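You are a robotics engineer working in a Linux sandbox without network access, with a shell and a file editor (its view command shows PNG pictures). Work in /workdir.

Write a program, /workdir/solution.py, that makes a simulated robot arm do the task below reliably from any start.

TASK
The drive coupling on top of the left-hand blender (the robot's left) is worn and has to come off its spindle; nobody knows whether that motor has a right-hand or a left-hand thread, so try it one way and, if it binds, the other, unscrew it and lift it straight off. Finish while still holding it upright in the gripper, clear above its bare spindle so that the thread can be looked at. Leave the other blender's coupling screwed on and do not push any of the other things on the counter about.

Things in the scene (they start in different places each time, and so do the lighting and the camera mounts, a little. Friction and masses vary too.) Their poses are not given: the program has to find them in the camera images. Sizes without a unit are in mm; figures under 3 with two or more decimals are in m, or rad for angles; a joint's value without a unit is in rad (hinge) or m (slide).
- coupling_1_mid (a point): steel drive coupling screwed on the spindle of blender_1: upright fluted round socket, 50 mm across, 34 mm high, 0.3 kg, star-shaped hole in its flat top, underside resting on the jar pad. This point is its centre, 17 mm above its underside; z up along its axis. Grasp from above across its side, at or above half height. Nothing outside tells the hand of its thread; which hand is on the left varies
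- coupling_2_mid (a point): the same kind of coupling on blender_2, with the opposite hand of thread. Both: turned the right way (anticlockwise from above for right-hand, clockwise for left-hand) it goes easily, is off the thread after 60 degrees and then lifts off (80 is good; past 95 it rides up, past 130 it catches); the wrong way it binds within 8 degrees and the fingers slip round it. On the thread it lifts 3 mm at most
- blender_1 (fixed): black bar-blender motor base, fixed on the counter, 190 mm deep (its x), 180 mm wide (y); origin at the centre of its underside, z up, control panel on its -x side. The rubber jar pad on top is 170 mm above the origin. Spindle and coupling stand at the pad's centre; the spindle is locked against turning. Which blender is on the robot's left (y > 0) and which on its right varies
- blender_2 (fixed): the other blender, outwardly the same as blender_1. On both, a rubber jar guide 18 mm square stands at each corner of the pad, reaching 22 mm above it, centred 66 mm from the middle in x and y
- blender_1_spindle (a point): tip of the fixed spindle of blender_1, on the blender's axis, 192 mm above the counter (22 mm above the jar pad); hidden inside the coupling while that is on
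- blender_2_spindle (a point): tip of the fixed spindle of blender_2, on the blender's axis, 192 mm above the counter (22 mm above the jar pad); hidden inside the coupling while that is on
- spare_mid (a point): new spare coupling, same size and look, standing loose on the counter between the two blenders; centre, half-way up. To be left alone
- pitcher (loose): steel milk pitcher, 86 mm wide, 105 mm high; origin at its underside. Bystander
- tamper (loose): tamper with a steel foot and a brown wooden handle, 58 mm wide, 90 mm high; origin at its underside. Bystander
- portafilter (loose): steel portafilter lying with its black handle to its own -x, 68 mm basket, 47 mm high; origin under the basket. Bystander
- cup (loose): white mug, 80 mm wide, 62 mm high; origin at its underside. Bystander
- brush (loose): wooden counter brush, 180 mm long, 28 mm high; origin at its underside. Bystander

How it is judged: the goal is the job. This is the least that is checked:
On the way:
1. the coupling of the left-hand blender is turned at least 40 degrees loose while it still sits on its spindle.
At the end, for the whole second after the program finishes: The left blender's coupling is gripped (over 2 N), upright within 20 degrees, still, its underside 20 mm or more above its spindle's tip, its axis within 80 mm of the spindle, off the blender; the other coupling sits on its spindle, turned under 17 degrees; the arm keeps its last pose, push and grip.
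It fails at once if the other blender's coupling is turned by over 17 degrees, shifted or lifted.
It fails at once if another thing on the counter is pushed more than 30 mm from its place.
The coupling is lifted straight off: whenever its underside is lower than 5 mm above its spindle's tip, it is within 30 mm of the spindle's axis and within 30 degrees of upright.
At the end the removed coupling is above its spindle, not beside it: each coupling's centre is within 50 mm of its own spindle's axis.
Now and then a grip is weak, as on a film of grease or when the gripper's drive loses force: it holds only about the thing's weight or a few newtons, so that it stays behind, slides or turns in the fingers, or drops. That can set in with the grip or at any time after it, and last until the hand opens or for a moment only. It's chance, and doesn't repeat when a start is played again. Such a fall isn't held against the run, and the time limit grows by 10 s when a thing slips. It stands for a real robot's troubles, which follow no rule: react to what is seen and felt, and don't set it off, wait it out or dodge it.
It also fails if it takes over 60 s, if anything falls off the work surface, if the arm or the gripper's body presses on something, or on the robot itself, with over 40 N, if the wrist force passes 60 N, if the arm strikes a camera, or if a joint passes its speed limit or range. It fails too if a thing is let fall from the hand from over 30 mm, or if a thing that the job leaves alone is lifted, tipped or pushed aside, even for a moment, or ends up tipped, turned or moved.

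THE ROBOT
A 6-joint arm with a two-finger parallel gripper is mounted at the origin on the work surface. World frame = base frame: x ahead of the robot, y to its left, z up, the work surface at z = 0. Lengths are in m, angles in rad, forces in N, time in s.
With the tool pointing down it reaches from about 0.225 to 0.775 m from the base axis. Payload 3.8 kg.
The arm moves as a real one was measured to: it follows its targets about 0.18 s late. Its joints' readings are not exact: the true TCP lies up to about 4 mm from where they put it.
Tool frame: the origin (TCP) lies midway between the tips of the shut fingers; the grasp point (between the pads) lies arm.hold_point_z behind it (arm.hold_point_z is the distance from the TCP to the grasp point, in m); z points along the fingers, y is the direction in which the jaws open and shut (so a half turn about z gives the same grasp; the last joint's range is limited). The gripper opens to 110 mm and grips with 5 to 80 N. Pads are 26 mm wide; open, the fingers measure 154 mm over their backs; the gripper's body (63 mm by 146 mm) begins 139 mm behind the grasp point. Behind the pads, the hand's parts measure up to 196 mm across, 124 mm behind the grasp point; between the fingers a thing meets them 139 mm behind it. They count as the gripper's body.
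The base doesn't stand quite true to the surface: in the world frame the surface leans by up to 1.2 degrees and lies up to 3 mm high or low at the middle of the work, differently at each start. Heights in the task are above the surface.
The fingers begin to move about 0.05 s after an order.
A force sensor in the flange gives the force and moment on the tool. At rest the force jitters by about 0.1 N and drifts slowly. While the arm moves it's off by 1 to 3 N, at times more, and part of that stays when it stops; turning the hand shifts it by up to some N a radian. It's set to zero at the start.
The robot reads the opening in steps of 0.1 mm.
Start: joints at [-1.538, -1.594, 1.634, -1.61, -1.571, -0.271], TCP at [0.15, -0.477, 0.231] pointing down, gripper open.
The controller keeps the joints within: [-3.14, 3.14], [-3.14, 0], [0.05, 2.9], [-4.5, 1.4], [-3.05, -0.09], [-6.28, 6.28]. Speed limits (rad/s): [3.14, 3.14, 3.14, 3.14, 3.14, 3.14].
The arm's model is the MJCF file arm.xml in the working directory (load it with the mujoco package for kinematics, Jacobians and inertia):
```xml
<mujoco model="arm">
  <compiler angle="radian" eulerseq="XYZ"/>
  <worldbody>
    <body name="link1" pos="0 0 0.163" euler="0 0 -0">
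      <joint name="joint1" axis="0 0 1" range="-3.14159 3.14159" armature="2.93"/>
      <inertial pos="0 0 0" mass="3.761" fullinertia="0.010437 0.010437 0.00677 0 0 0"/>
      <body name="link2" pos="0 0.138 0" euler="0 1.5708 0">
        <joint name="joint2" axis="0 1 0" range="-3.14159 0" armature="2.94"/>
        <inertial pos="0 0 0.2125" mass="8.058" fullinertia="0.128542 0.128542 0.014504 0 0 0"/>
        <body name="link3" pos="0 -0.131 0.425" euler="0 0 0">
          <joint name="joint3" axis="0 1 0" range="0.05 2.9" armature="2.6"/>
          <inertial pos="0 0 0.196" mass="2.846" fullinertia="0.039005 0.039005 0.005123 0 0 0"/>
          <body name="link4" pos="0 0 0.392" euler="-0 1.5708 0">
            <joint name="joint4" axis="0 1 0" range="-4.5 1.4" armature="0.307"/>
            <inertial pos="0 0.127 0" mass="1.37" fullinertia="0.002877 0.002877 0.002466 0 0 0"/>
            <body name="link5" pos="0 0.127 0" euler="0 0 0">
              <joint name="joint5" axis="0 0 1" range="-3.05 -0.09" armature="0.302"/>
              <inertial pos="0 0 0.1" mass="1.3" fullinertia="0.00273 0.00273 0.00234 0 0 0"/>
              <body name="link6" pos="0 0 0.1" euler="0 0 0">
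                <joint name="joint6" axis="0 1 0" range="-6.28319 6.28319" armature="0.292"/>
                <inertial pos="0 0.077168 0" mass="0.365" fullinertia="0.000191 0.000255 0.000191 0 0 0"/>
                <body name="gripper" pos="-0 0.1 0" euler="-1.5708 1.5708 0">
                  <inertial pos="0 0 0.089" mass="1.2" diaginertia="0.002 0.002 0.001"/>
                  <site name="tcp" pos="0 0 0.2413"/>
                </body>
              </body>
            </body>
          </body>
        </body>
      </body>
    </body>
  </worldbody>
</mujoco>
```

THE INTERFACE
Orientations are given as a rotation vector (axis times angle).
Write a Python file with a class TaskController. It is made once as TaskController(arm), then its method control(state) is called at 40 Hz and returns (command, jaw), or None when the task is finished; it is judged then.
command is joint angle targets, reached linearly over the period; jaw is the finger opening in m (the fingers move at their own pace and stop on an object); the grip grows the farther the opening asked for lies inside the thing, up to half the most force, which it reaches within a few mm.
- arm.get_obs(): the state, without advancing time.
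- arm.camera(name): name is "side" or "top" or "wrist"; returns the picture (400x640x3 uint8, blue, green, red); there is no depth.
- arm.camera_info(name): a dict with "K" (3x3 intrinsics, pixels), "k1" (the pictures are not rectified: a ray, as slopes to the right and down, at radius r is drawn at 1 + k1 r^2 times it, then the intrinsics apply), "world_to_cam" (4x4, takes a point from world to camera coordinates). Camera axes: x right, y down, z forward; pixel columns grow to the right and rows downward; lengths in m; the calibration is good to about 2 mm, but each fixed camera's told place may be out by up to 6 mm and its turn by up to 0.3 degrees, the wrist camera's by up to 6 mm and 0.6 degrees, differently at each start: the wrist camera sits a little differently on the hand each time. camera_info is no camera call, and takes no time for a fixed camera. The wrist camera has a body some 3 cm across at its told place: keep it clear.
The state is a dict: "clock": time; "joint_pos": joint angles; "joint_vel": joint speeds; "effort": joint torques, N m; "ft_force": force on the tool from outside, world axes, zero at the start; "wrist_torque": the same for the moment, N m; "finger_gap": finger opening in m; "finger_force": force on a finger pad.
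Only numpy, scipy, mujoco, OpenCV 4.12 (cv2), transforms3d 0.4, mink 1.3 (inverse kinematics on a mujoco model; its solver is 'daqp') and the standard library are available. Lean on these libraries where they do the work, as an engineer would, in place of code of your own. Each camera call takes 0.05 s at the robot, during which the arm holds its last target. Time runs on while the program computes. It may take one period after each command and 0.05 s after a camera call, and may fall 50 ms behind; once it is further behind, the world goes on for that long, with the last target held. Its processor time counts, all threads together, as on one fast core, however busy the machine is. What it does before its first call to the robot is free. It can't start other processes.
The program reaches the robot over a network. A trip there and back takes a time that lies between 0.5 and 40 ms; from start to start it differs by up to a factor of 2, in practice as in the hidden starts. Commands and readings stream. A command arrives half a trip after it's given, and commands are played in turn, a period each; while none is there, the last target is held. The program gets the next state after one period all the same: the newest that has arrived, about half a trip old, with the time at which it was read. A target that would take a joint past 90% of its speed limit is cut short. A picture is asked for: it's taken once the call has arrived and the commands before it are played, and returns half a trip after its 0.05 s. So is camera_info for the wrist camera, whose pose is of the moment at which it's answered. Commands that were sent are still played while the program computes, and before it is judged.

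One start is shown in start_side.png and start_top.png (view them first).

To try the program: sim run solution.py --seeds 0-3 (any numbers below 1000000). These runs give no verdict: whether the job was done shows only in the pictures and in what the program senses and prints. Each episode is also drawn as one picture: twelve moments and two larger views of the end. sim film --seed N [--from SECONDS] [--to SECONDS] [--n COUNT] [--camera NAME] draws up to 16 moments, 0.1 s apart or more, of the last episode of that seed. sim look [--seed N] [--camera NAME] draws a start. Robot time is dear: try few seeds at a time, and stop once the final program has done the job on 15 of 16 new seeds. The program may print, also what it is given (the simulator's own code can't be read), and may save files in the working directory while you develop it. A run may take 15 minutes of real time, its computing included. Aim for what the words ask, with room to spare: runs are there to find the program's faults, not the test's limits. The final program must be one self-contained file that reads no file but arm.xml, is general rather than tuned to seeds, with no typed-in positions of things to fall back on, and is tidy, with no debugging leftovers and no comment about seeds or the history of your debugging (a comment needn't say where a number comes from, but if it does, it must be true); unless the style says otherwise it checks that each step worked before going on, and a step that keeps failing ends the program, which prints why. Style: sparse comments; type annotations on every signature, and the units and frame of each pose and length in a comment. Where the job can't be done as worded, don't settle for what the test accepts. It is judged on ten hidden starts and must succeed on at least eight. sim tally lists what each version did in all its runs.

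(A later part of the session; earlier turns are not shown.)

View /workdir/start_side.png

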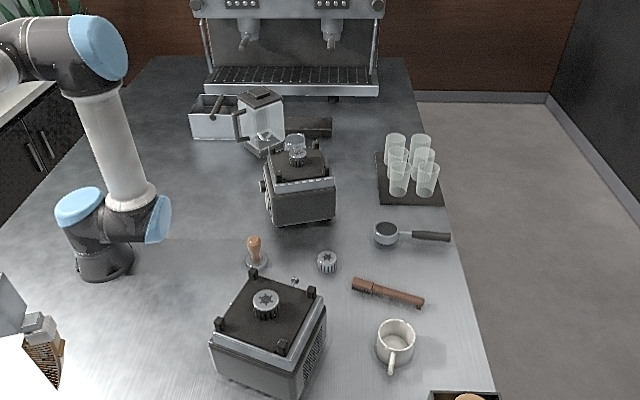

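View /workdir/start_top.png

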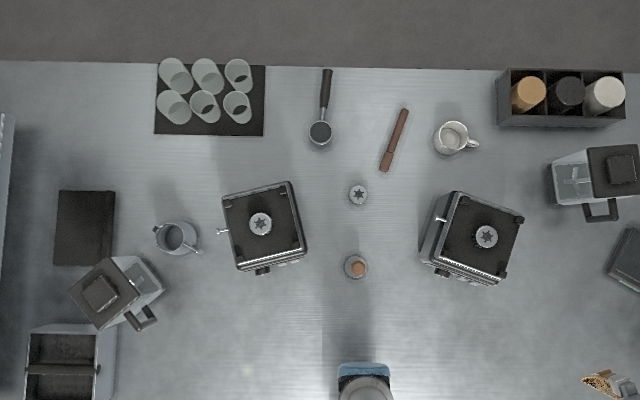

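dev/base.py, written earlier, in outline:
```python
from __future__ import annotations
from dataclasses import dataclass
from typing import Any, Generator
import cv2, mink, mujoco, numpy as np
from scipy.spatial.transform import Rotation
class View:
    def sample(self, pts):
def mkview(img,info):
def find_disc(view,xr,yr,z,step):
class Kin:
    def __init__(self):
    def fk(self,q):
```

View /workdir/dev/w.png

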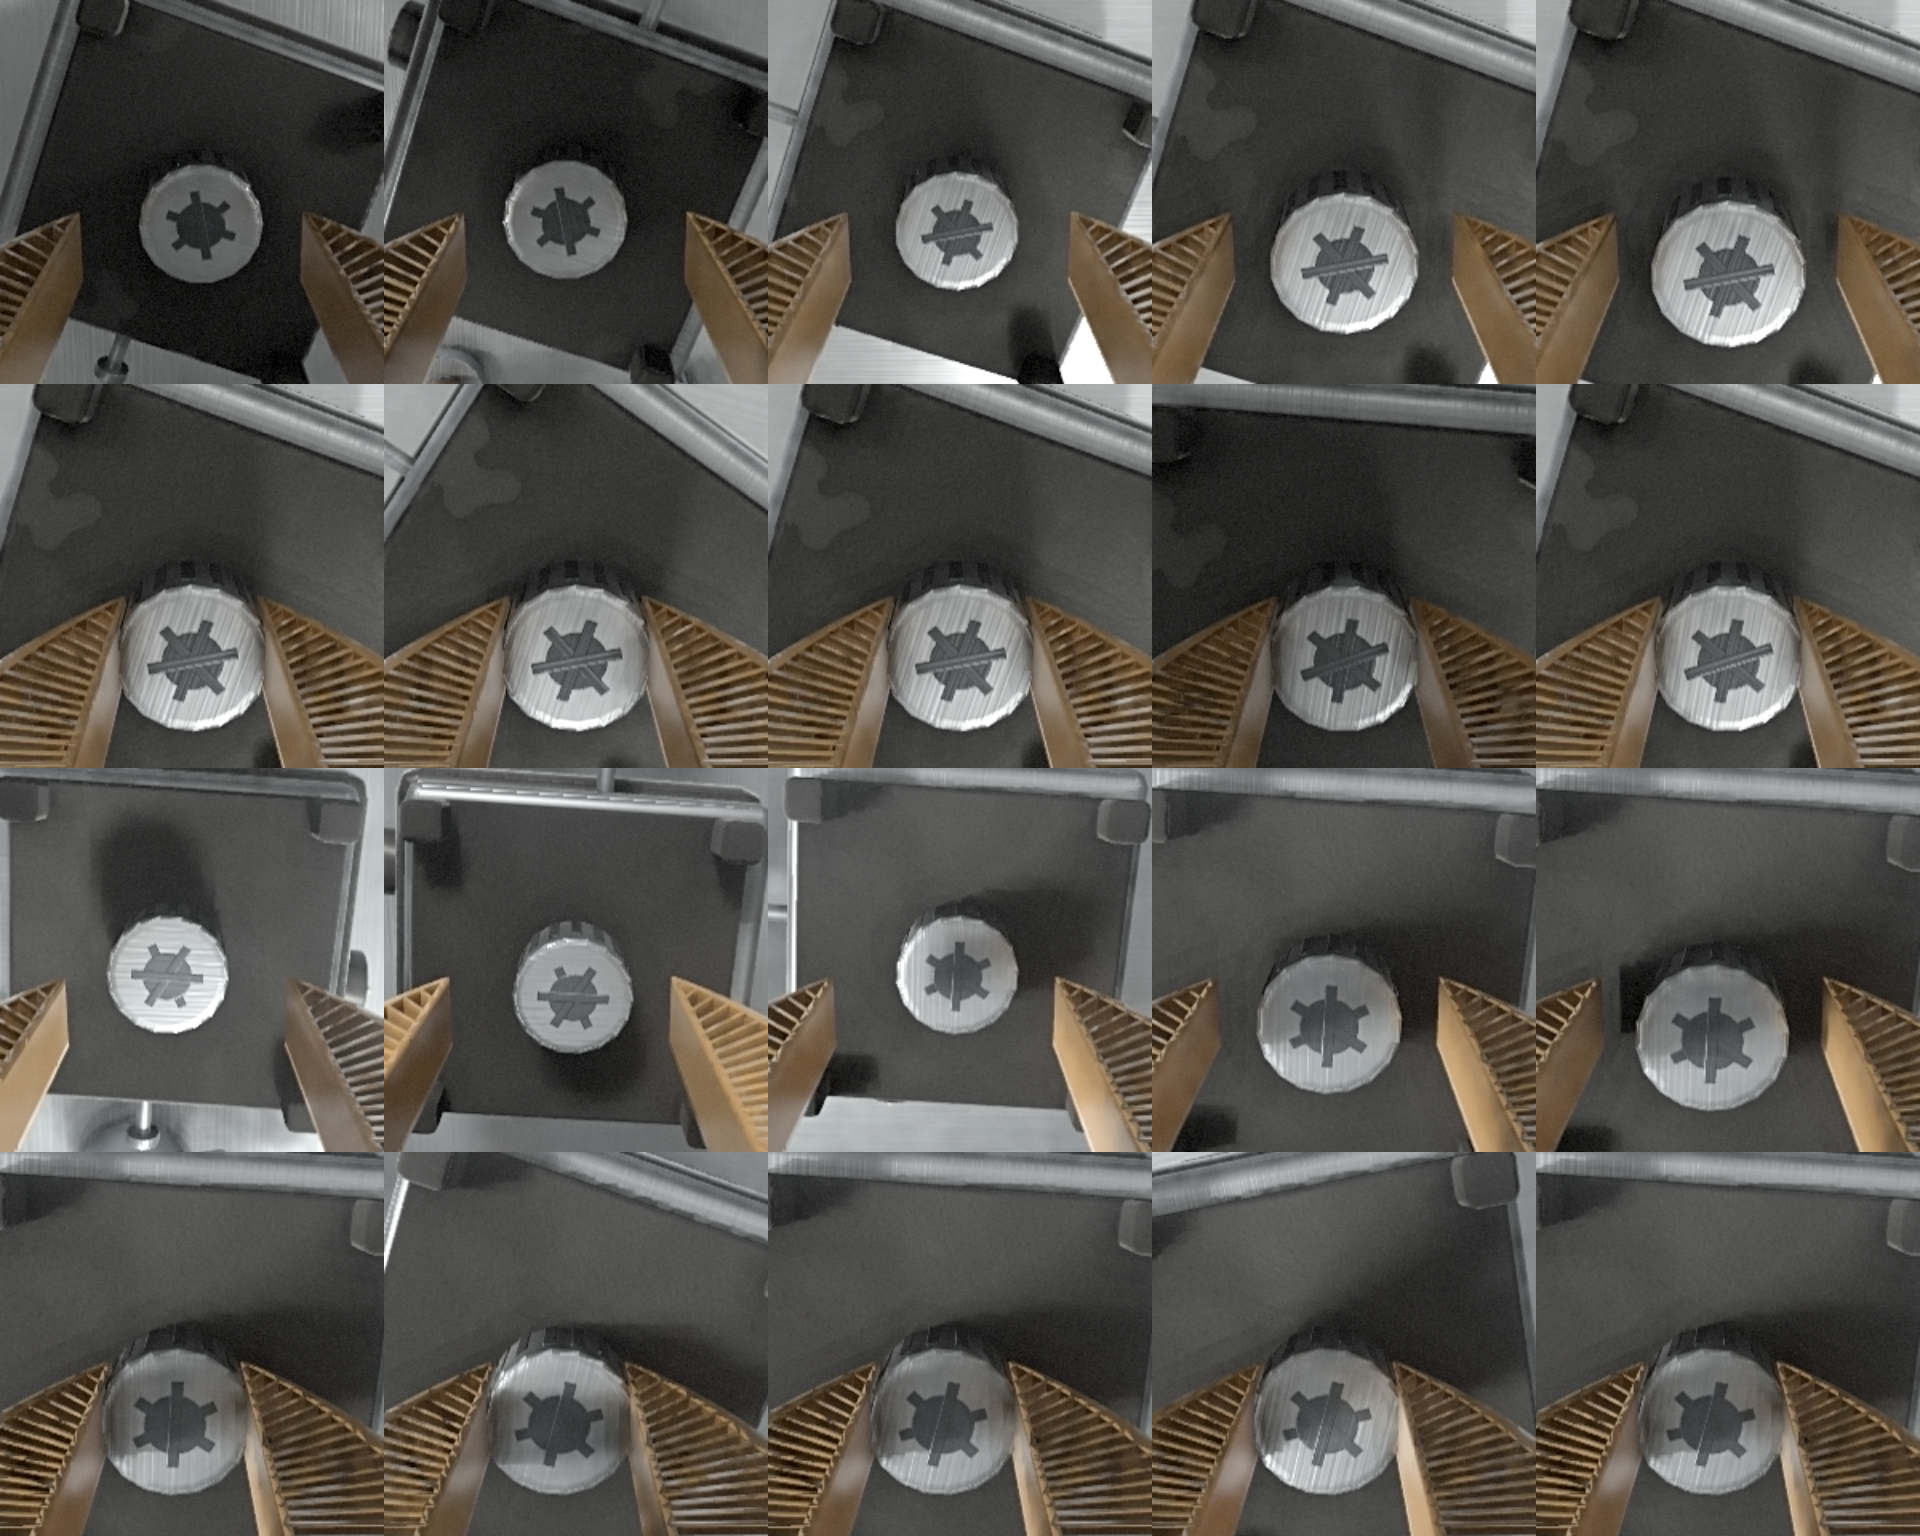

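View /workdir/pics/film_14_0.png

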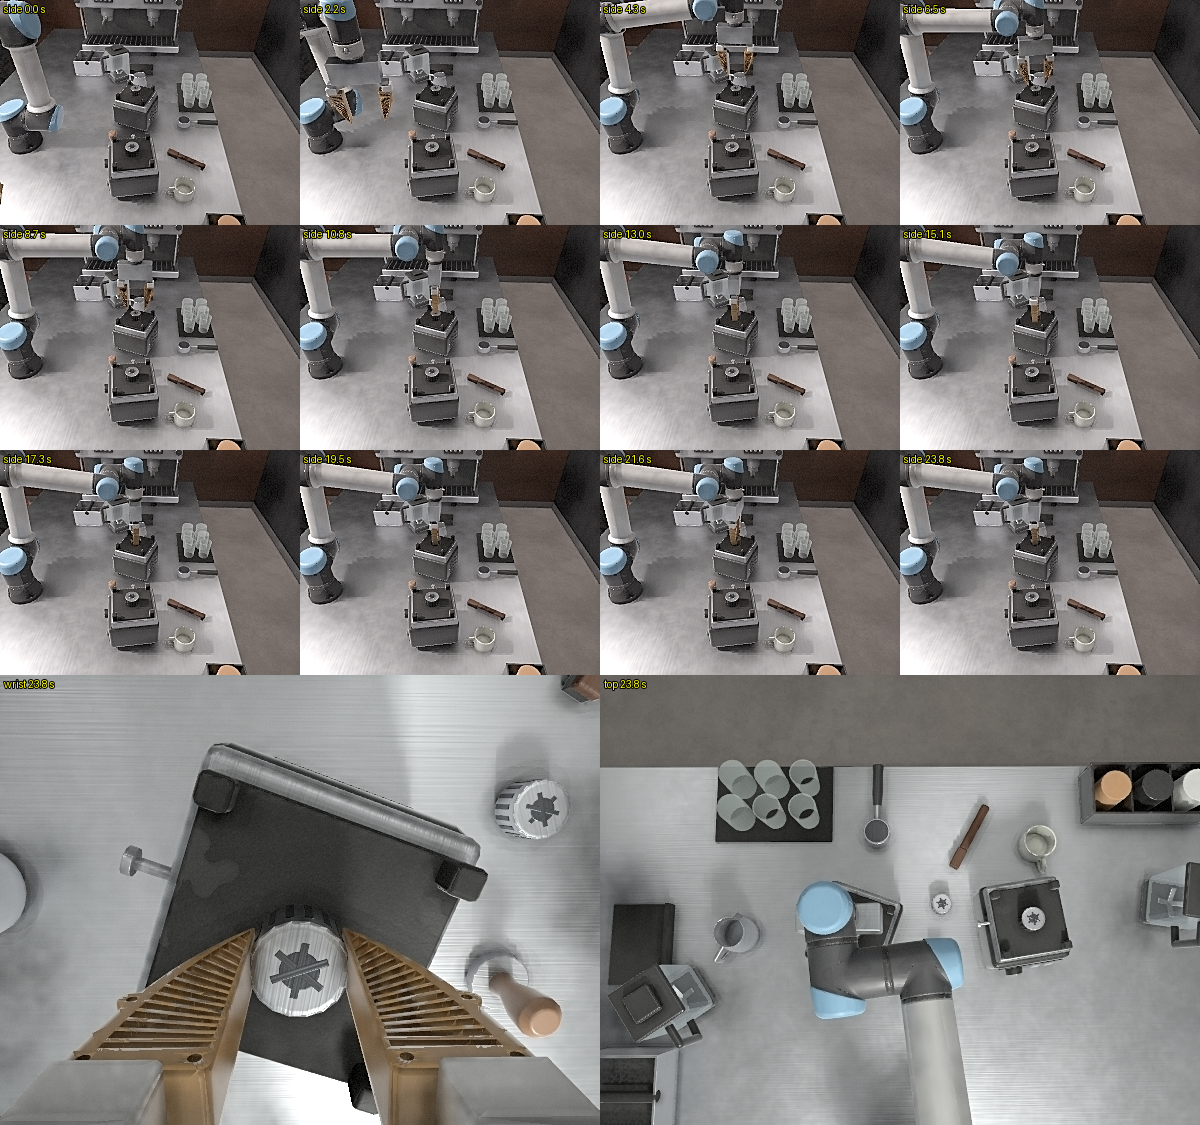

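```bash
cd /workdir; cat > dev/t2.py <<'E'
import sys;sys.path.insert(0,'dev')
from base import *
import pickle,glob
out=[]
for f,z in zip(sorted(glob.glob('dev/e_*.pkl')),(0.208,0.205)):
    L,P=pickle.load(open(f,'rb'))
    for t,im,inf,s in P[:6]:
        v=mkview(im,inf);v.grey=im[...,0].astype(np.float32);c=L[-1][2]
        p,sc,_=find_disc(v,(c[0]-.08,c[0]+.08),(c[1]-.08,c[1]+.08),z,0.0005)
        o=np.arange(-.03,.03,.0002)
        g=np.stack(np.meshgrid(o+p[0],o+p[1],[z],indexing='ij'),-1)[:,:,0]
        a=cv2.cvtColor(v.sample(g).astype(np.uint8),cv2.COLOR_GRAY2BGR)
        for r in (9,15,25): cv2.circle(a,(150,150),r*5,(0,0,255),1)
        out.append(a)
cv2.imwrite('dev/w.png',np.vstack([np.hstack(out[:6]),np.hstack(out[6:])]))
E
python3 dev/t2.py
```

View /workdir/dev/w.png

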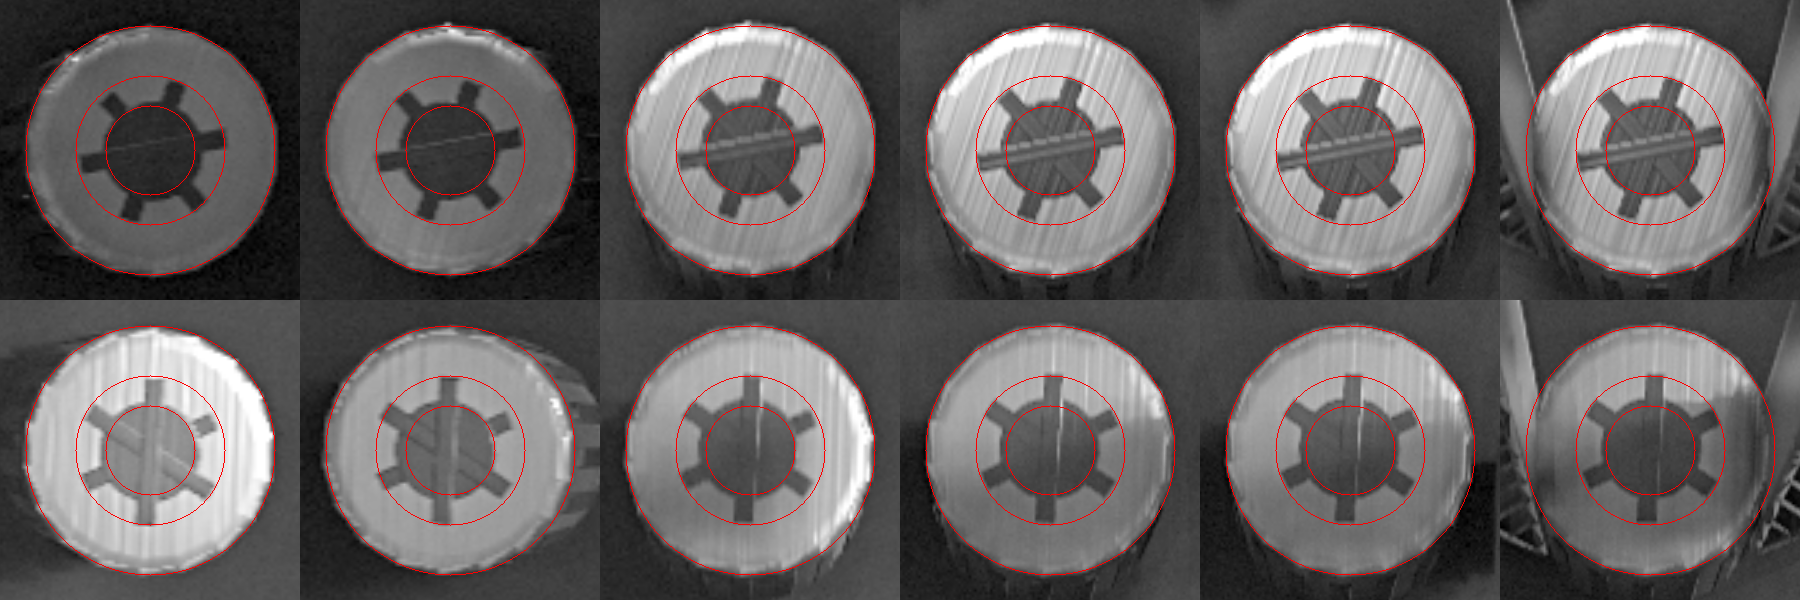

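```bash
cd /workdir; cat > solution.py <<'E'
"""Unscrew the drive coupling of the left-hand blender and hold it above its spindle.

Lengths are in m, angles in rad, forces in N and times in s. Points are in the world
(robot base) frame. Yaws and turns are about world z, positive anticlockwise from above.
"""
from __future__ import annotations

from dataclasses import dataclass
from typing import Any, Callable, Generator, TypeVar

import cv2
import mink
import mujoco
import numpy as np

T = TypeVar("T")
Steps = Generator[None, None, T]  # yields once per control period

PERIOD = 0.025  # s
SETTLE = 0.35  # s for the arm to catch up with its target

# The scene, m
REACH = 0.775  # from the base axis
PAD_HEIGHT = 0.170  # above the counter
SPINDLE_HEIGHT = 0.022  # above the pad
COUPLING_HEIGHT = 0.034
COUPLING_RADIUS = 0.025
STAR_HUB = 0.0097  # radius of the middle of the star-shaped hole
STAR_REACH = 0.0143  # radius of its arms' ends
STAR_ARM = 0.0037  # width of an arm
STAR_PITCH = np.pi / 3  # rad between arms

# The hand, m
TRAVEL_HEIGHT = 0.31  # TCP, world z
HOVER = 0.04  # TCP above the seated coupling's top, for looking
GRASP_DEPTH = 0.029  # TCP below the coupling's top
CLEARANCE = 0.035  # coupling's underside above the spindle's tip at the end
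JAW_OPEN = 0.080  # passes inside the jar guides at any yaw
JAW_SHUT = 0.038
MIN_GAP, MAX_GAP = 0.043, 0.054  # finger gap with the coupling held
MAX_SHIFT = 0.0015  # sideways shift of the held coupling in the wrist picture

# Turning, rad
LOOSE_TURN = np.radians(80)
LOOSE_TOLERANCE = np.radians(4)
BIND_RANGE = np.radians(12)  # a coupling that turns farther is going the right way
TRIAL_TURN = np.radians(16)
STEP_TURN = np.radians(33)  # well under STAR_PITCH, so that the star can be followed
MAX_SLIP = np.radians(6)

BIND_TORQUE = 0.5  # N m
TOUCH_FORCE = 4.0  # N
SNAG_FORCE = 12.0  # N, along the spindle
FIRM_GRIP = 20.0  # N on a finger pad
MIN_DISC_MATCH = 0.55  # normalised correlations
MIN_STAR_MATCH = 0.55
MAX_GRIPS = 7


class Abort(Exception):
    """The job cannot go on."""


class Retry(Exception):
    """A step failed in a way that a fresh grip may cure."""


@dataclass
class Sighting:
    eye: np.ndarray  # camera centre, world, m
    point: np.ndarray  # middle of the coupling's top on the plane searched, world, m
    star: float  # world yaw of the star, rad, modulo STAR_PITCH


class View:
    """A calibrated picture that can be resampled on level planes."""

    def __init__(self, picture: np.ndarray, info: dict[str, Any]) -> None:
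        self.blue = picture[..., 0].astype(np.float32)  # the orange fingers are dark in blue
        self.intrinsics = np.asarray(info["K"])
        self.k1 = info["k1"]
        self.world_to_cam = np.asarray(info["world_to_cam"])  # m

    def plan(self, centre: np.ndarray, offsets: np.ndarray) -> np.ndarray:
        """Brightness at centre (world, m) plus a grid of xy offsets (world axes, m)."""
        rotation, shift = self.world_to_cam[:3, :3], self.world_to_cam[:3, 3]
        rays = offsets @ rotation[:, :2].T + rotation @ centre + shift
        slopes = rays[..., :2] / rays[..., 2:]
        slopes *= 1 + self.k1 * (slopes**2).sum(axis=-1, keepdims=True)
        pixels = slopes @ self.intrinsics[:2, :2].T + self.intrinsics[:2, 2]
        return cv2.remap(self.blue, pixels.astype(np.float32), None, cv2.INTER_LINEAR,
                         borderMode=cv2.BORDER_REPLICATE)

    def match(self, template: np.ndarray, centre: np.ndarray, span: float,
              step: float) -> tuple[np.ndarray, float]:
        """Best place (world, m) and score of a template within span of centre; step is m per cell."""
        places = grid(round(span / step), step)
        plan = self.plan(centre, grid(len(places) // 2 + len(template) // 2, step))
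        scores = cv2.matchTemplate(plan, template.astype(np.float32), cv2.TM_CCOEFF_NORMED)
        _, score, _, (column, row) = cv2.minMaxLoc(scores)
        return centre + np.append(places[row, column], 0.0), score

    def find_disc(self, centre: np.ndarray, span: float, step: float,
                  surround: float) -> tuple[np.ndarray, float]:
        """Match the bright top of a coupling with surround (m) of dark pad about it."""
        radii = np.linalg.norm(grid(round((COUPLING_RADIUS + surround) / step), step), axis=-1)
        template = np.where(radii < STAR_HUB, 0.4, radii < COUPLING_RADIUS)
        return self.match(template, centre, span, step)

    def star_yaw(self, centre: np.ndarray) -> float:
        """World yaw (rad) of the star at centre (world, m), from its sixth harmonic."""
        angles = np.linspace(0, 2 * np.pi, 180, endpoint=False)
        radii = np.linspace(STAR_HUB + 0.001, STAR_REACH - 0.0005, 6)
        rings = radii[:, None, None] * np.stack([np.cos(angles), np.sin(angles)], axis=-1)
        darkness = -np.log(self.plan(centre, rings).mean(axis=0) + 1)
        return float(np.angle(darkness @ np.exp(6j * angles))) / 6

    def find_coupling(self, centre: np.ndarray, span: float) -> Sighting | None:
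        """An upright coupling's top within span (m) of centre (world, m), seen from close by."""
        point, _ = self.find_disc(centre, span, 0.0005, 0.008)
        step = 0.00025
        cells = grid(round(0.016 / step), step)
        for _ in range(2):
            template = star_template(cells, self.star_yaw(point))
            point, score = self.match(template, point, 0.004, step)
        if score < MIN_STAR_MATCH:
            return None
        return Sighting(np.linalg.inv(self.world_to_cam)[:3, 3], point, self.star_yaw(point))


def grid(half_cells: int, step: float) -> np.ndarray:
    """Square grid of xy offsets about zero, step (m) apart."""
    ticks = np.arange(-half_cells, half_cells + 1) * step
    return np.stack(np.meshgrid(ticks, ticks, indexing="ij"), axis=-1)


def star_template(cells: np.ndarray, yaw: float) -> np.ndarray:
    """0 in the star-shaped hole and 1 on the steel, at xy offsets (m), for a yaw (rad)."""
    radii = np.linalg.norm(cells, axis=-1)
    off_arm = radii * np.sin(wrap_star(np.arctan2(cells[..., 1], cells[..., 0]) - yaw))
    return ~((radii < STAR_HUB) | ((radii < STAR_REACH) & (np.abs(off_arm) < STAR_ARM / 2)))


def wrap_star(angle: float | np.ndarray) -> float | np.ndarray:
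    """The smallest turn (rad) that leaves the star looking as this one does."""
    return (angle + STAR_PITCH / 2) % STAR_PITCH - STAR_PITCH / 2


def triangulate(first: Sighting, second: Sighting) -> np.ndarray:
    """The point (world, m) nearest to both lines of sight."""
    a, b = first.point - first.eye, second.point - second.eye
    (s, t), *_ = np.linalg.lstsq(np.column_stack([a, -b]), second.eye - first.eye, rcond=None)
    return (first.eye + s * a + second.eye + t * b) / 2


def above(point: np.ndarray, height: float) -> np.ndarray:
    """The point (world, m) raised by height (m)."""
    return point + np.array([0.0, 0.0, height])


class Kinematics:
    """The arm with its tool pointing straight down."""

    def __init__(self) -> None:
        self.configuration = mink.Configuration(mujoco.MjModel.from_xml_path("arm.xml"))
        self.task = mink.FrameTask("tcp", "site", position_cost=1.0, orientation_cost=1.0)

    def pose(self, joints: np.ndarray) -> tuple[np.ndarray, float]:
        """TCP position (world, m) and world yaw of the tool's x axis (rad)."""
        self.configuration.update(joints)
        tcp = self.configuration.get_transform_frame_to_world("tcp", "site")
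        return tcp.translation().copy(), float(tcp.rotation().compute_yaw_radians())

    def joints(self, guess: np.ndarray, position: np.ndarray, yaw: float) -> np.ndarray:
        """Joint angles (rad) near guess for a TCP position (world, m) and yaw (rad)."""
        self.configuration.update(guess)
        rotation = mink.SO3.from_z_radians(yaw) @ mink.SO3.from_x_radians(np.pi)
        self.task.set_target(mink.SE3.from_rotation_and_translation(rotation, position))
        for _ in range(2):
            change = mink.solve_ik(self.configuration, [self.task], 1.0, "daqp", damping=1e-6)
            self.configuration.integrate_inplace(change, 1.0)
        return self.configuration.q.copy()


class TaskController:
    def __init__(self, arm: Any) -> None:
        self.kinematics = Kinematics()
        self.arm = arm
        self.state: dict[str, Any] = arm.get_obs()
        self.joints = np.array(self.state["joint_pos"])  # target, rad
        self.position, self.yaw = self.kinematics.pose(self.joints)  # TCP target: world, m; rad
        self.jaw = JAW_OPEN  # m
        self.seat = np.zeros(3)  # the coupling's top when it sits on the pad, world, m
        self.top = np.zeros(3)  # the coupling's top where it is to be gripped, world, m
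        self.height_error = 0.0  # of triangulation with the wrist camera, m
        self.first_star = 0.0  # world yaw of the star before any turning, rad
        self.turned = 0.0  # the coupling's turn so far, as seen, rad
        self.sense = 1.0  # +1 to unscrew anticlockwise, -1 clockwise
        self.steps = self.job()

    def control(self, state: dict[str, Any]) -> tuple[np.ndarray, float] | None:
        self.state = state
        try:
            next(self.steps)
        except StopIteration:
            self.report("done: holding the coupling above its spindle")
            return None
        except Abort as reason:
            self.report(f"giving up: {reason}")
            return None
        self.joints = self.kinematics.joints(self.joints, self.position, self.yaw)
        return self.joints, self.jaw

    def report(self, text: str) -> None:
        print(f"[{self.state['clock']:5.1f} s] {text}")

    # Motion and sensing

    def wait(self, duration: float) -> Steps[None]:
        for _ in range(round(duration / PERIOD)):
            yield

    def move(self, position: np.ndarray, yaw: float, duration: float,
             stop: Callable[[], bool] | None = None) -> Steps[bool]:
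        """Move the TCP straight to position (world, m) and yaw (rad), and let it settle.

        Returns False, halted where the arm then is, as soon as stop() is true.
        """
        start, start_yaw = self.position, self.yaw
        for time in np.arange(PERIOD, duration + SETTLE, PERIOD):
            if stop is not None and stop():
                self.position, measured_yaw = self.kinematics.pose(self.state["joint_pos"])
                self.yaw += (measured_yaw - self.yaw + np.pi) % (2 * np.pi) - np.pi
                return False
            share = (1 - np.cos(np.pi * min(time / duration, 1.0))) / 2
            self.position = start + share * (position - start)
            self.yaw = start_yaw + share * (yaw - start_yaw)
            yield
        return True

    def lower(self, position: np.ndarray, speed: float, force: float) -> Steps[bool]:
        """Descend to position (world, m) at a mean speed (m/s); False if met by force (N)."""
        free = self.state["ft_force"][2]
        duration = max(0.3, np.linalg.norm(position - self.position) / speed)
        return (yield from self.move(position, self.yaw, duration,
                                     lambda: self.state["ft_force"][2] - free > force))

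    def view(self, camera: str) -> View:
        return View(self.arm.camera(camera), self.arm.camera_info(camera))

    def sight(self, expected: np.ndarray, span: float) -> Sighting | None:
        """The coupling's top in the wrist camera, within span (m) of expected (world, m)."""
        for _ in range(3):
            sighting = self.view("wrist").find_coupling(expected, span)
            if sighting is not None:
                return sighting
        return None

    def sight_held(self) -> Sighting:
        sighting = self.sight(above(self.position, GRASP_DEPTH), 0.018)
        if sighting is None:
            raise Retry("the coupling is not seen between the fingers")
        return sighting

    def track_turn(self, sighting: Sighting, expected: float) -> None:
        """Take the coupling's turn from the star, as near as can be to expected (rad)."""
        self.turned = expected + wrap_star(sighting.star - self.first_star - expected)

    def grip_is_firm(self) -> bool:
        return MIN_GAP < self.state["finger_gap"] < MAX_GAP and self.state["finger_force"] > FIRM_GRIP

    # The job

    def job(self) -> Steps[None]:
        yield from self.approach()
        yield from self.find_seat()
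        for _ in range(MAX_GRIPS):
            try:
                yield from self.grip()
                if self.top[2] - self.seat[2] < 0.005:
                    yield from self.unscrew()
                yield from self.lift()
                return
            except Retry as reason:
                self.report(f"{reason}; taking a new grip")
                yield from self.recover()
        raise Abort(f"the coupling is not off after {MAX_GRIPS} grips")

    def approach(self) -> Steps[None]:
        """Find the left blender's coupling in the top camera and travel there."""
        left_half = np.array([REACH / 2, REACH / 2, PAD_HEIGHT + COUPLING_HEIGHT])  # its middle
        for _ in range(3):
            self.seat, score = self.view("top").find_disc(left_half, REACH / 2, 0.002, 0.025)
            if score > MIN_DISC_MATCH:
                break
        else:
            raise Abort("no coupling is seen on a blender to the left")
        yield from self.move(np.append(self.position[:2], TRAVEL_HEIGHT), self.yaw, 0.6)
        yield from self.move(np.append(self.seat[:2], TRAVEL_HEIGHT), np.pi / 2, 2.4)
        yield from self.move(above(self.seat, HOVER), self.yaw, 0.8)

    def survey(self) -> Steps[tuple[np.ndarray, Sighting]]:
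        """The coupling's top (world, m) from two views half a turn apart, and the last of them.

        The half turn cancels the wrist camera's mounting error sideways, though not in height.
        """
        first = self.sight(self.seat, 0.06)
        if first is None:
            raise Abort("no upright coupling is seen on the jar pad")
        yield from self.move(self.position, self.yaw + np.copysign(np.pi, self.joints[5]), 2.2)
        second = self.sight(first.point, 0.04)
        if second is None:
            raise Abort("the coupling is not seen from its other side")
        return triangulate(first, second), second

    def find_seat(self) -> Steps[None]:
        """Fix the coupling's axis by sight, and its height by touching the pad beside it."""
        seen, sighting = yield from self.survey()
        self.seat[:2] = seen[:2]
        self.first_star = sighting.star
        yield from self.move(above(self.seat, 0.02), self.yaw, 0.5)
        if not (yield from self.lower(above(self.seat, -0.018), 0.04, SNAG_FORCE)):
            raise Abort("the fingers met something on the way down")
        free, lowest = self.state["ft_force"][2], self.seat[2] - COUPLING_HEIGHT - 0.016
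        while self.state["ft_force"][2] - free < TOUCH_FORCE:
            if self.position[2] < lowest:
                raise Abort("the jar pad is not felt")
            self.position = above(self.position, -0.01 * PERIOD)
            yield
        self.seat[2] = self.kinematics.pose(self.state["joint_pos"])[0][2] + COUPLING_HEIGHT
        self.height_error = seen[2] - self.seat[2]
        self.top = self.seat.copy()
        self.report(f"coupling's top at {self.seat.round(4)} m")
        yield from self.move(above(self.top, -GRASP_DEPTH), self.yaw, 0.2)

    def grip(self) -> Steps[None]:
        self.jaw = JAW_SHUT
        yield from self.wait(0.6)
        if not self.grip_is_firm():
            raise Retry("the grip is weak or empty")

    def unscrew(self) -> Steps[None]:
        """Turn in steps, checking each against the star, and reverse if the thread binds."""
        free = self.state["wrist_torque"][2]
        reversed_once = False

        def binds() -> bool:
            return self.sense * (free - self.state["wrist_torque"][2]) > BIND_TORQUE

        self.track_turn(self.sight_held(), self.turned)
        while abs(remaining := self.sense * LOOSE_TURN - self.turned) > LOOSE_TOLERANCE:
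            trial = abs(self.turned) < BIND_RANGE and not reversed_once
            limit, duration = (TRIAL_TURN, 1.0) if trial else (STEP_TURN, 0.9)
            yaw_before, turned_before = self.yaw, self.turned
            goal = self.yaw + np.clip(remaining, -limit, limit)
            went = yield from self.move(self.position, goal, duration, binds)
            if not went:
                yield from self.wait(SETTLE)
            hand_turn = self.yaw - yaw_before
            self.track_turn(self.sight_held(), turned_before + hand_turn / 2)
            self.report(f"coupling turned to {np.degrees(self.turned):.0f} degrees")
            if not went:
                if reversed_once or abs(self.turned) > BIND_RANGE:
                    raise Retry("the coupling has jammed")
                self.report("it binds; trying the other way")
                self.sense, reversed_once = -self.sense, True
            elif abs(self.turned - turned_before - hand_turn) > MAX_SLIP or not self.grip_is_firm():
                raise Retry("the fingers slipped round the coupling")

    def lift(self) -> Steps[None]:
        """Lift straight off, checking by feel and by sight that the coupling comes along."""
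        start, reference = self.position, self.sight_held().point - self.position
        free = self.state["ft_force"][2]

        def trouble() -> bool:
            return free - self.state["ft_force"][2] > SNAG_FORCE or not self.grip_is_firm()

        def go(position: np.ndarray, duration: float) -> Steps[None]:
            if not (yield from self.move(position, self.yaw, duration, trouble)):
                raise Retry("the coupling snags" if self.grip_is_firm() else "the grip gave way")
            # The camera looks in at a slant, so sinking in the fingers shows as a shift too.
            if np.linalg.norm(self.sight_held().point - self.position - reference) > MAX_SHIFT:
                raise Retry("the coupling slid in the fingers")

        end = above(self.seat, SPINDLE_HEIGHT + CLEARANCE - GRASP_DEPTH)
        yield from go(above(start, 0.008), 0.8)
        yield from go(np.append(start[:2], end[2]), 1.4)
        yield from go(end, 0.3 + np.linalg.norm(end - self.position) / 0.04)

    def recover(self) -> Steps[None]:
        """Put the coupling back down if it is held, let go, and stand ready to grip it anew."""
        grasp = above(self.top, -GRASP_DEPTH)
        lifted = self.position[2] - grasp[2]
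        if lifted > 0.002 and self.state["finger_gap"] > MIN_GAP:
            yield from self.lower(grasp, 0.04, 2 * TOUCH_FORCE)
        self.jaw = JAW_OPEN
        yield from self.wait(0.5)
        if lifted > SPINDLE_HEIGHT / 2:
            yield from self.move(above(self.seat, HOVER), self.yaw, 0.8)
            seen, sighting = yield from self.survey()
            self.top = above(seen, -self.height_error)
            self.top[2] = max(self.top[2], self.seat[2])
            self.track_turn(sighting, self.turned)
            self.report(f"coupling found {(self.top - self.seat).round(4)} m from its seat")
            yield from self.move(np.append(self.top[:2], self.position[2]), self.yaw, 0.4)
            grasp = above(self.top, -GRASP_DEPTH)
        if not (yield from self.lower(grasp, 0.05, SNAG_FORCE)):
            raise Abort("the fingers met something on the way back to the coupling")
E
cat > dev/wrap.py <<'E'

import pickle, time as _t
_Base=TaskController
_om=View.match
_sc=[]
def _m(self,t,c,sp,st):
    r=_om(self,t,c,sp,st);_sc.append(round(r[1],2));return r
View.match=_m
class TaskController(_Base):
    def __init__(self,arm):
        super().__init__(arm);self.log=[];self.pics=[]
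    def view(self,c):
        im=self.arm.camera(c);inf=self.arm.camera_info(c);self.pics.append((c,im,inf,self.position.copy(),self.state['clock']));return View(im,inf)
    def sight_held(self):
        s=super().sight_held();o=(s.point-self.position)*1000
        c,n=np.cos(self.yaw),np.sin(self.yaw)
        print('      held',np.round([c*o[0]+n*o[1],-n*o[0]+c*o[1]],1),'z',round(1000*(self.position[2]-self.seat[2]+GRASP_DEPTH)),'gap',round(self.state['finger_gap']*1000,1),'F',round(self.state['finger_force']),self.state['ft_force'].round(1),self.state['wrist_torque'][2].round(2));return s
    def fault(self,r): return r
    def control(self,s):
        r=super().control(s)
        self.log.append((s['clock'],self.position.copy(),self.yaw,s['ft_force'],s['wrist_torque'],s['finger_gap'],s['finger_force']))
        if r is None:
            print('top',_sc[0],'disc',min(_sc[1::3]),'star',min(_sc[3::3]),'herr',round(self.height_error,4))
            pickle.dump((self.log,self.pics),open(f'dev/r_{self.seat[0]:.4f}_{self.seat[1]:.4f}.pkl','wb'))
            return r
        return self.fault(r)
E
cat solution.py dev/wrap.py > dev/d.py; sim run dev/d.py --seeds 0-3
```

```text
seed 0: ran (21.17 s)
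  peaks (forces smoothed over 0.04 s; joint_speed as a share of its limit): {'wrist_N': 8.97, 'joint_speed': 0.7}
  printed:
    [ 11.0 s] coupling's top at [0.5244 0.2028 0.2076] m
          held [4.  1.7] z 0 gap 47.5 F 40 [ -6.9 -18.5  -0.9] -0.19
          held [4.1 1.7] z 0 gap 47.5 F 40 [ -4.  -20.6  -0.6] -0.21
    [ 13.6 s] coupling turned to 16 degrees
          held [4.4 1.8] z 0 gap 47.5 F 40 [  2.  -20.6  -0.1] -0.2
    [ 14.8 s] coupling turned to 49 degrees
          held [4.3 1.5] z 0 gap 47.5 F 40 [  7.2 -17.2   0.5] -0.16
    [ 16.1 s] coupling turned to 80 degrees
          held [4.3 1.5] z 0 gap 47.5 F 40 [  7.2 -17.2   0.5] -0.16
          held [3.8 1.7] z 8 gap 47.5 F 40 [  5.8 -16.1  -3.6] -0.11
          held [3.8 1.7] z 57 gap 47.5 F 40 [  5.9 -16.2  -3.8] -0.12
          held [3.8 1.7] z 57 gap 47.5 F 40 [  6.1 -15.9  -3.7] -0.12
    [ 19.8 s] done: holding the coupling above its spindle
    top 0.93 disc 0.46 star 0.89 herr 0.0117
seed 1: ran (22.26 s)
  peaks (forces smoothed over 0.04 s; joint_speed as a share of its limit): {'wrist_N': 8.22, 'joint_speed': 0.7}
  printed:
    [ 11.3 s] coupling's top at [0.5143 0.2735 0.2051] m
          held [ 3.  -3.7] z 0 gap 47.5 F 40 [-6.4 11.5 -0.4] -0.17
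          held [ 2.9 -3.8] z 0 gap 47.5 F 40 [-6.6 12.2  0.3] -0.43
    [ 13.3 s] coupling turned to 4 degrees
    [ 13.3 s] it binds; trying the other way
          held [ 3.1 -3.2] z 0 gap 47.5 F 40 [-2.5 10.6  0. ] -0.12
    [ 14.6 s] coupling turned to -28 degrees
          held [ 3.1 -3.2] z 0 gap 47.5 F 40 [1.6 8.9 0.5] -0.12
    [ 15.9 s] coupling turned to -62 degrees
          held [ 2.7 -3.1] z 0 gap 47.5 F 40 [2.7 7.  1.1] -0.09
    [ 17.2 s] coupling turned to -79 degrees
          held [ 2.7 -3.1] z 0 gap 47.5 F 40 [2.7 7.  1.1] -0.09
          held [ 2.8 -3.6] z 8 gap 47.5 F 40 [ 1.5  8.7 -3.3] -0.15
          held [ 2.8 -3.6] z 57 gap 47.5 F 40 [ 1.7  9.1 -3.1] -0.14
          held [ 2.8 -3.6] z 57 gap 47.5 F 40 [ 1.9  8.5 -3.5] -0.14
    [ 20.9 s] done: holding the coupling above its spindle
    top 0.92 disc 0.29 star 0.62 herr 0.0094
seed 2: ran (21.51 s)
  peaks (forces smoothed over 0.04 s; joint_speed as a share of its limit): {'wrist_N': 9.74, 'joint_speed': 0.7}
  printed:
    [ 11.4 s] coupling's top at [0.4863 0.205  0.2042] m
          held [4.  1.2] z 0 gap 47.5 F 40 [-3.8  2.3 -0.6] -0.02
          held [4.3 1.4] z 0 gap 47.5 F 40 [-3.8  0.8 -0.5] -0.05
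    [ 13.9 s] coupling turned to 16 degrees
          held [4.2 1.3] z 0 gap 47.5 F 40 [-4.5 -0.2  0.5] -0.09
    [ 15.2 s] coupling turned to 49 degrees
          held [4.4 1. ] z 0 gap 47.5 F 40 [-3.4 -2.   1.1] -0.11
    [ 16.5 s] coupling turned to 80 degrees
          held [4.4 1. ] z 0 gap 47.5 F 40 [-3.4 -2.   1.1] -0.11
          held [3.9 1.2] z 8 gap 47.5 F 40 [-4.1 -0.6 -2.7] -0.06
          held [3.8 1.4] z 57 gap 47.5 F 40 [-3.8 -0.4 -2.6] -0.05
          held [3.8 1.4] z 57 gap 47.5 F 40 [-4.  -0.3 -2.8] -0.05
    [ 20.2 s] done: holding the coupling above its spindle
    top 0.9 disc 0.53 star 0.83 herr 0.0122
seed 3: ran (22.79 s)
  peaks (forces smoothed over 0.04 s; joint_speed as a share of its limit): {'wrist_N': 8.1, 'joint_speed': 0.7}
  printed:
    [ 11.8 s] coupling's top at [0.4651 0.2004 0.2001] m
          held [0.8 0. ] z 0 gap 47.7 F 40 [-4.  -2.9 -0.5] -0.03
          held [0.8 0.2] z 0 gap 47.7 F 40 [-3.2 -3.1 -0.4] -0.23
    [ 13.8 s] coupling turned to 4 degrees
    [ 13.8 s] it binds; trying the other way
          held [0.6 0. ] z 0 gap 47.7 F 40 [-5.  -0.9  0.4] 0.02
    [ 15.1 s] coupling turned to -29 degrees
          held [ 0.6 -0. ] z 0 gap 47.7 F 40 [-6.5  0.2  3.8] 0.06
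    [ 16.4 s] coupling turned to -62 degrees
          held [ 0.7 -0.4] z 0 gap 47.7 F 40 [-5.5  1.5  4.4] 0.08
    [ 17.7 s] coupling turned to -80 degrees
          held [ 0.7 -0.4] z 0 gap 47.7 F 40 [-5.5  1.5  4.4] 0.08
          held [0.3 0.2] z 8 gap 47.7 F 40 [-2.3  0.1 -3.2] -0.0
          held [ 0.2 -0. ] z 57 gap 47.7 F 40 [-2.6 -0.  -3.3] 0.0
          held [ 0.2 -0. ] z 57 gap 47.7 F 40 [-2.5  0.2 -3.7] -0.0
    [ 21.4 s] done: holding the coupling above its spindle
    top 0.9 disc 0.49 star 0.81 herr 0.0018
seed 0 drawn, picture: /workdir/pics/film_18_0.png
seed 1 drawn, picture: /workdir/pics/film_18_1.png
seed 2 drawn, picture: /workdir/pics/film_18_2.png
seed 3 drawn, picture: /workdir/pics/film_18_3.png
4 run
```

View /workdir/pics/film_18_1.png

```bash
cd /workdir; cat > dev/t3.py <<'E'
import pickle,glob,cv2,numpy as np,sys
f=glob.glob(f'dev/r_{sys.argv[1]}*.pkl')[0]
L,P=pickle.load(open(f,'rb'))
ims=[]
for p in P[1:]:
    a=cv2.resize(p[1][130:350,210:430],None,fx=1.4,fy=1.4);cv2.putText(a,f'{p[4]:.1f}',(5,20),0,0.7,(0,255,255),2);ims.append(a)
while len(ims)%6: ims.append(ims[0]*0)
cv2.imwrite('dev/w.png',np.vstack([np.hstack(ims[i:i+6]) for i in range(0,len(ims),6)]))
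E
python3 dev/t3.py 0.5143
```

View /workdir/dev/w.png

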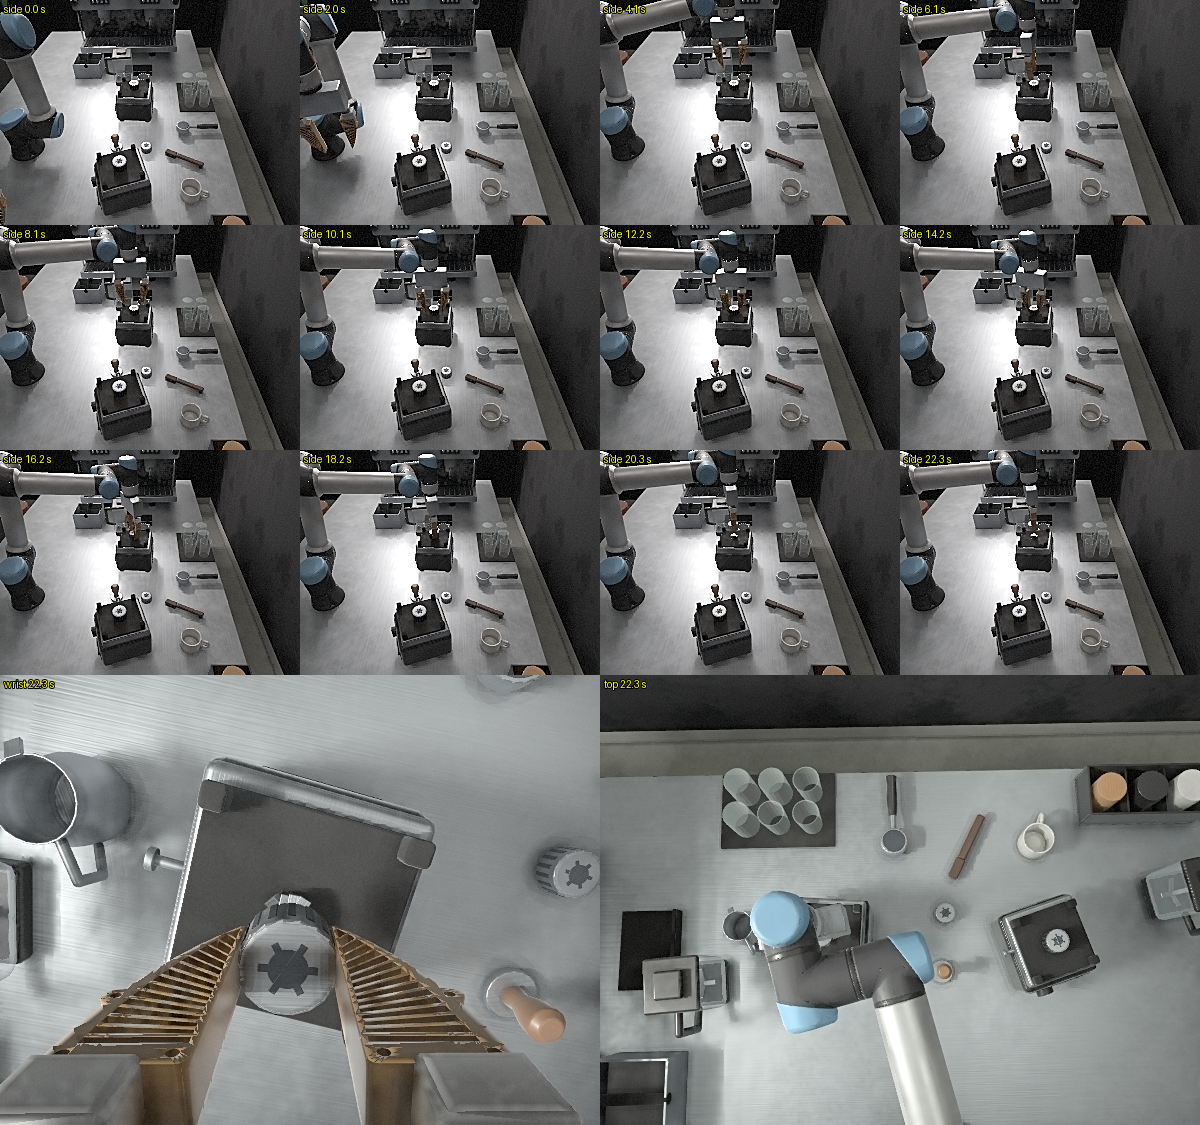

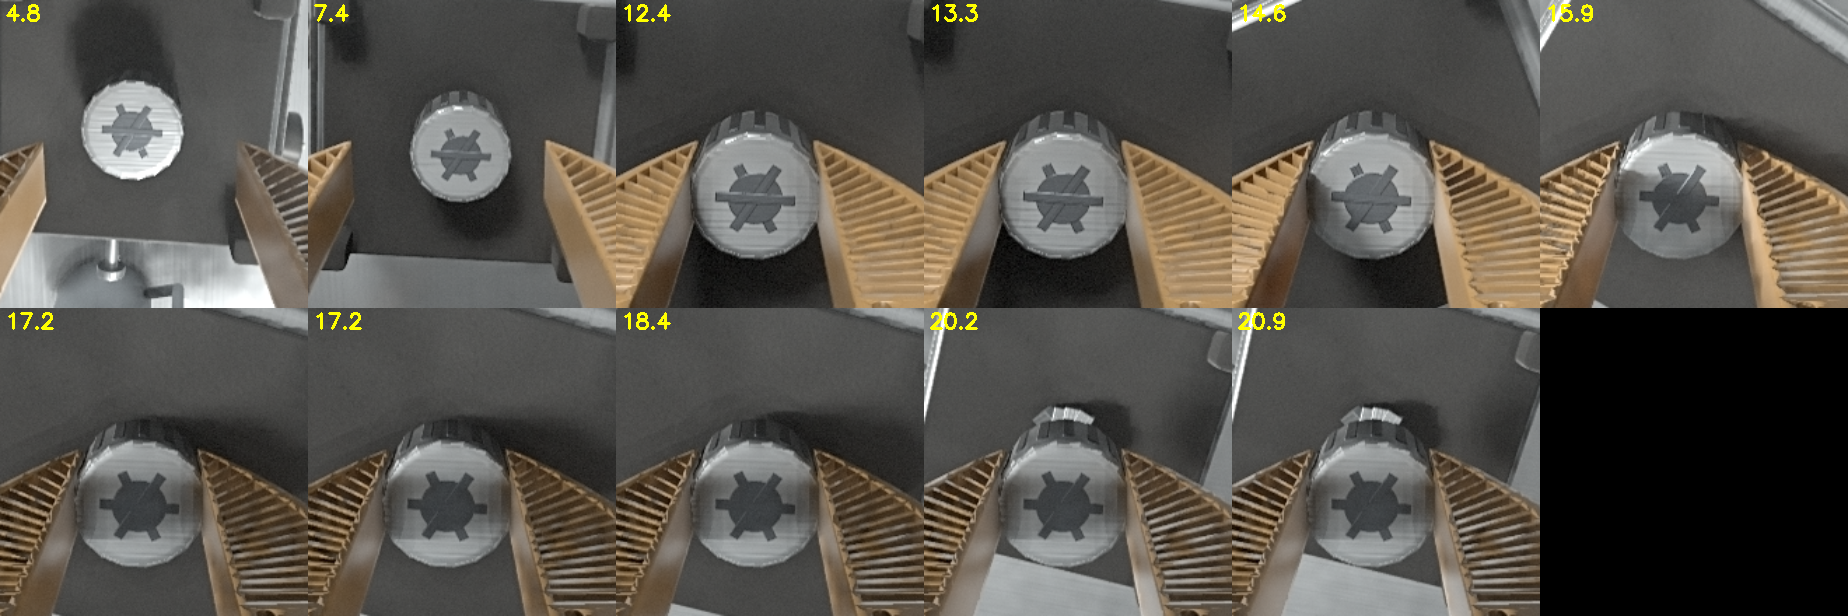

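```bash
cd /workdir; python3 - <<'E'
s=open('solution.py').read()
def rep(a,b):
    global s
    assert s.count(a)==1,a
    s=s.replace(a,b)
rep('''    def find_disc(self, centre: np.ndarray, span: float, step: float,
                  surround: float) -> tuple[np.ndarray, float]:
        """Match the bright top of a coupling with surround (m) of dark pad about it."""
        radii = np.linalg.norm(grid(round((COUPLING_RADIUS + surround) / step), step), axis=-1)
        template = np.where(radii < STAR_HUB, 0.4, radii < COUPLING_RADIUS)
        return self.match(template, centre, span, step)
''','''    def find_disc(self, centre: np.ndarray, span: float) -> np.ndarray | None:
        """A bright top on a dark pad within span (m) of centre (world, m), seen from afar."""
        step = 0.002
        radii = np.linalg.norm(grid(2 * COUPLING_RADIUS, step), axis=-1)
        template = np.where(radii < STAR_HUB, 0.4, radii < COUPLING_RADIUS)
        point, score = self.match([template], centre, span, step)
        return point if score > MIN_DISC_MATCH else None
''')
rep('''    def match(self, template: np.ndarray, centre''','''    def match(self, templates: list[np.ndarray], centre''')
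rep('''        """Best place (world, m) and score of a template within span of centre; step is m per cell."""
        places = grid(round(span / step), step)
        plan = self.plan(centre, grid(len(places) // 2 + len(template) // 2, step))
        scores = cv2.matchTemplate(plan, template.astype(np.float32), cv2.TM_CCOEFF_NORMED)
''','''        """Best place (world, m) and score within span (m) of centre; step is m per template cell."""
        places = grid(span, step)
        plan = self.plan(centre, grid((len(places) // 2 + len(templates[0]) // 2) * step, step))
        scores = np.max([cv2.matchTemplate(plan, template.astype(np.float32), cv2.TM_CCOEFF_NORMED)
                         for template in templates], axis=0)
''')
rep('''        point, _ = self.find_disc(centre, span, 0.0005, 0.008)
        step = 0.00025
        cells = grid(round(0.016 / step), step)
        for _ in range(2):
            template = star_template(cells, self.star_yaw(point))
            point, score = self.match(template, point, 0.004, step)
''','''        coarse, fine = 0.0007, 0.00025
        yaws = np.linspace(0, STAR_PITCH, 8, endpoint=False)
        point, _ = self.match([star_template(yaw, coarse) for yaw in yaws], centre, span, coarse)
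        point, score = self.match([star_template(self.star_yaw(point), fine)], point, 0.002, fine)
''')
rep('''def grid(half_cells: int, step: float) -> np.ndarray:
    """Square grid of xy offsets about zero, step (m) apart."""
    ticks = np.arange(-half_cells, half_cells + 1) * step
''','''def grid(span: float, step: float) -> np.ndarray:
    """Square grid of xy offsets out to span (m) each way, step (m) apart."""
    cells = round(span / step)
    ticks = np.arange(-cells, cells + 1) * step
''')
rep('''def star_template(cells: np.ndarray, yaw: float) -> np.ndarray:
    """0 in the star-shaped hole and 1 on the steel, at xy offsets (m), for a yaw (rad)."""
''','''def star_template(yaw: float, step: float) -> np.ndarray:
    """0 in the star-shaped hole and 1 on the steel, for a world yaw (rad), at step m per cell."""
    cells = grid(STAR_REACH + 0.001, step)
''')
rep('''            self.seat, score = self.view("top").find_disc(left_half, REACH / 2, 0.002, 0.025)
            if score > MIN_DISC_MATCH:
                break
''','''            found = self.view("top").find_disc(left_half, REACH / 2)
            if found is not None:
                self.seat = found
                break
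''')
open('solution.py','w').write(s)
E
cat > dev/t4.py <<'E'
import sys;sys.path.insert(0,'.')
import solution as S, pickle,glob,numpy as np,time
om=S.View.match;sc=[]
def m(self,*a):
    r=om(self,*a);sc.append(round(r[1],2));return r
S.View.match=m
rows=[]
for f in sorted(glob.glob('dev/r_*.pkl')):
    L,P=pickle.load(open(f,'rb'));o=[];neg=[]
    for c,im,inf,pos,t in P:
        if c!='wrist':continue
        v=S.View(im,inf);hover=t<9
        e=pos+[0,0,-0.04 if hover else 0.029]
        t0=time.process_time();s=v.find_coupling(e,0.06 if hover else 0.018);dt=time.process_time()-t0
        o.append(sc[-1])
        for d in([.07,0,0],[-.07,0,0],[0,.07,0],[0,-.07,0]): v.find_coupling(e+d,0.035);neg.append(sc[-1])
    print(f,o,'neg',max(neg),round(dt,3))
E
python3 dev/t4.py
```

```text
dev/r_0.4651_0.2004.pkl [0.96, 0.96, 0.9, 0.88, 0.82, 0.85, 0.87, 0.87, 0.87, 0.87, 0.87] neg 0.53 0.006
dev/r_0.4863_0.2050.pkl [0.95, 0.95, 0.92, 0.9, 0.86, 0.94, 0.93, 0.94, 0.94, 0.94] neg 0.61 0.005
dev/r_0.5143_0.2735.pkl [0.91, 0.93, 0.9, 0.89, 0.67, 0.7, 0.82, 0.82, 0.82, 0.82, 0.82] neg 0.54 0.006
dev/r_0.5244_0.2028.pkl [0.94, 0.93, 0.9, 0.92, 0.9, 0.92, 0.92, 0.93, 0.91, 0.91] neg 0.64 0.006
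```

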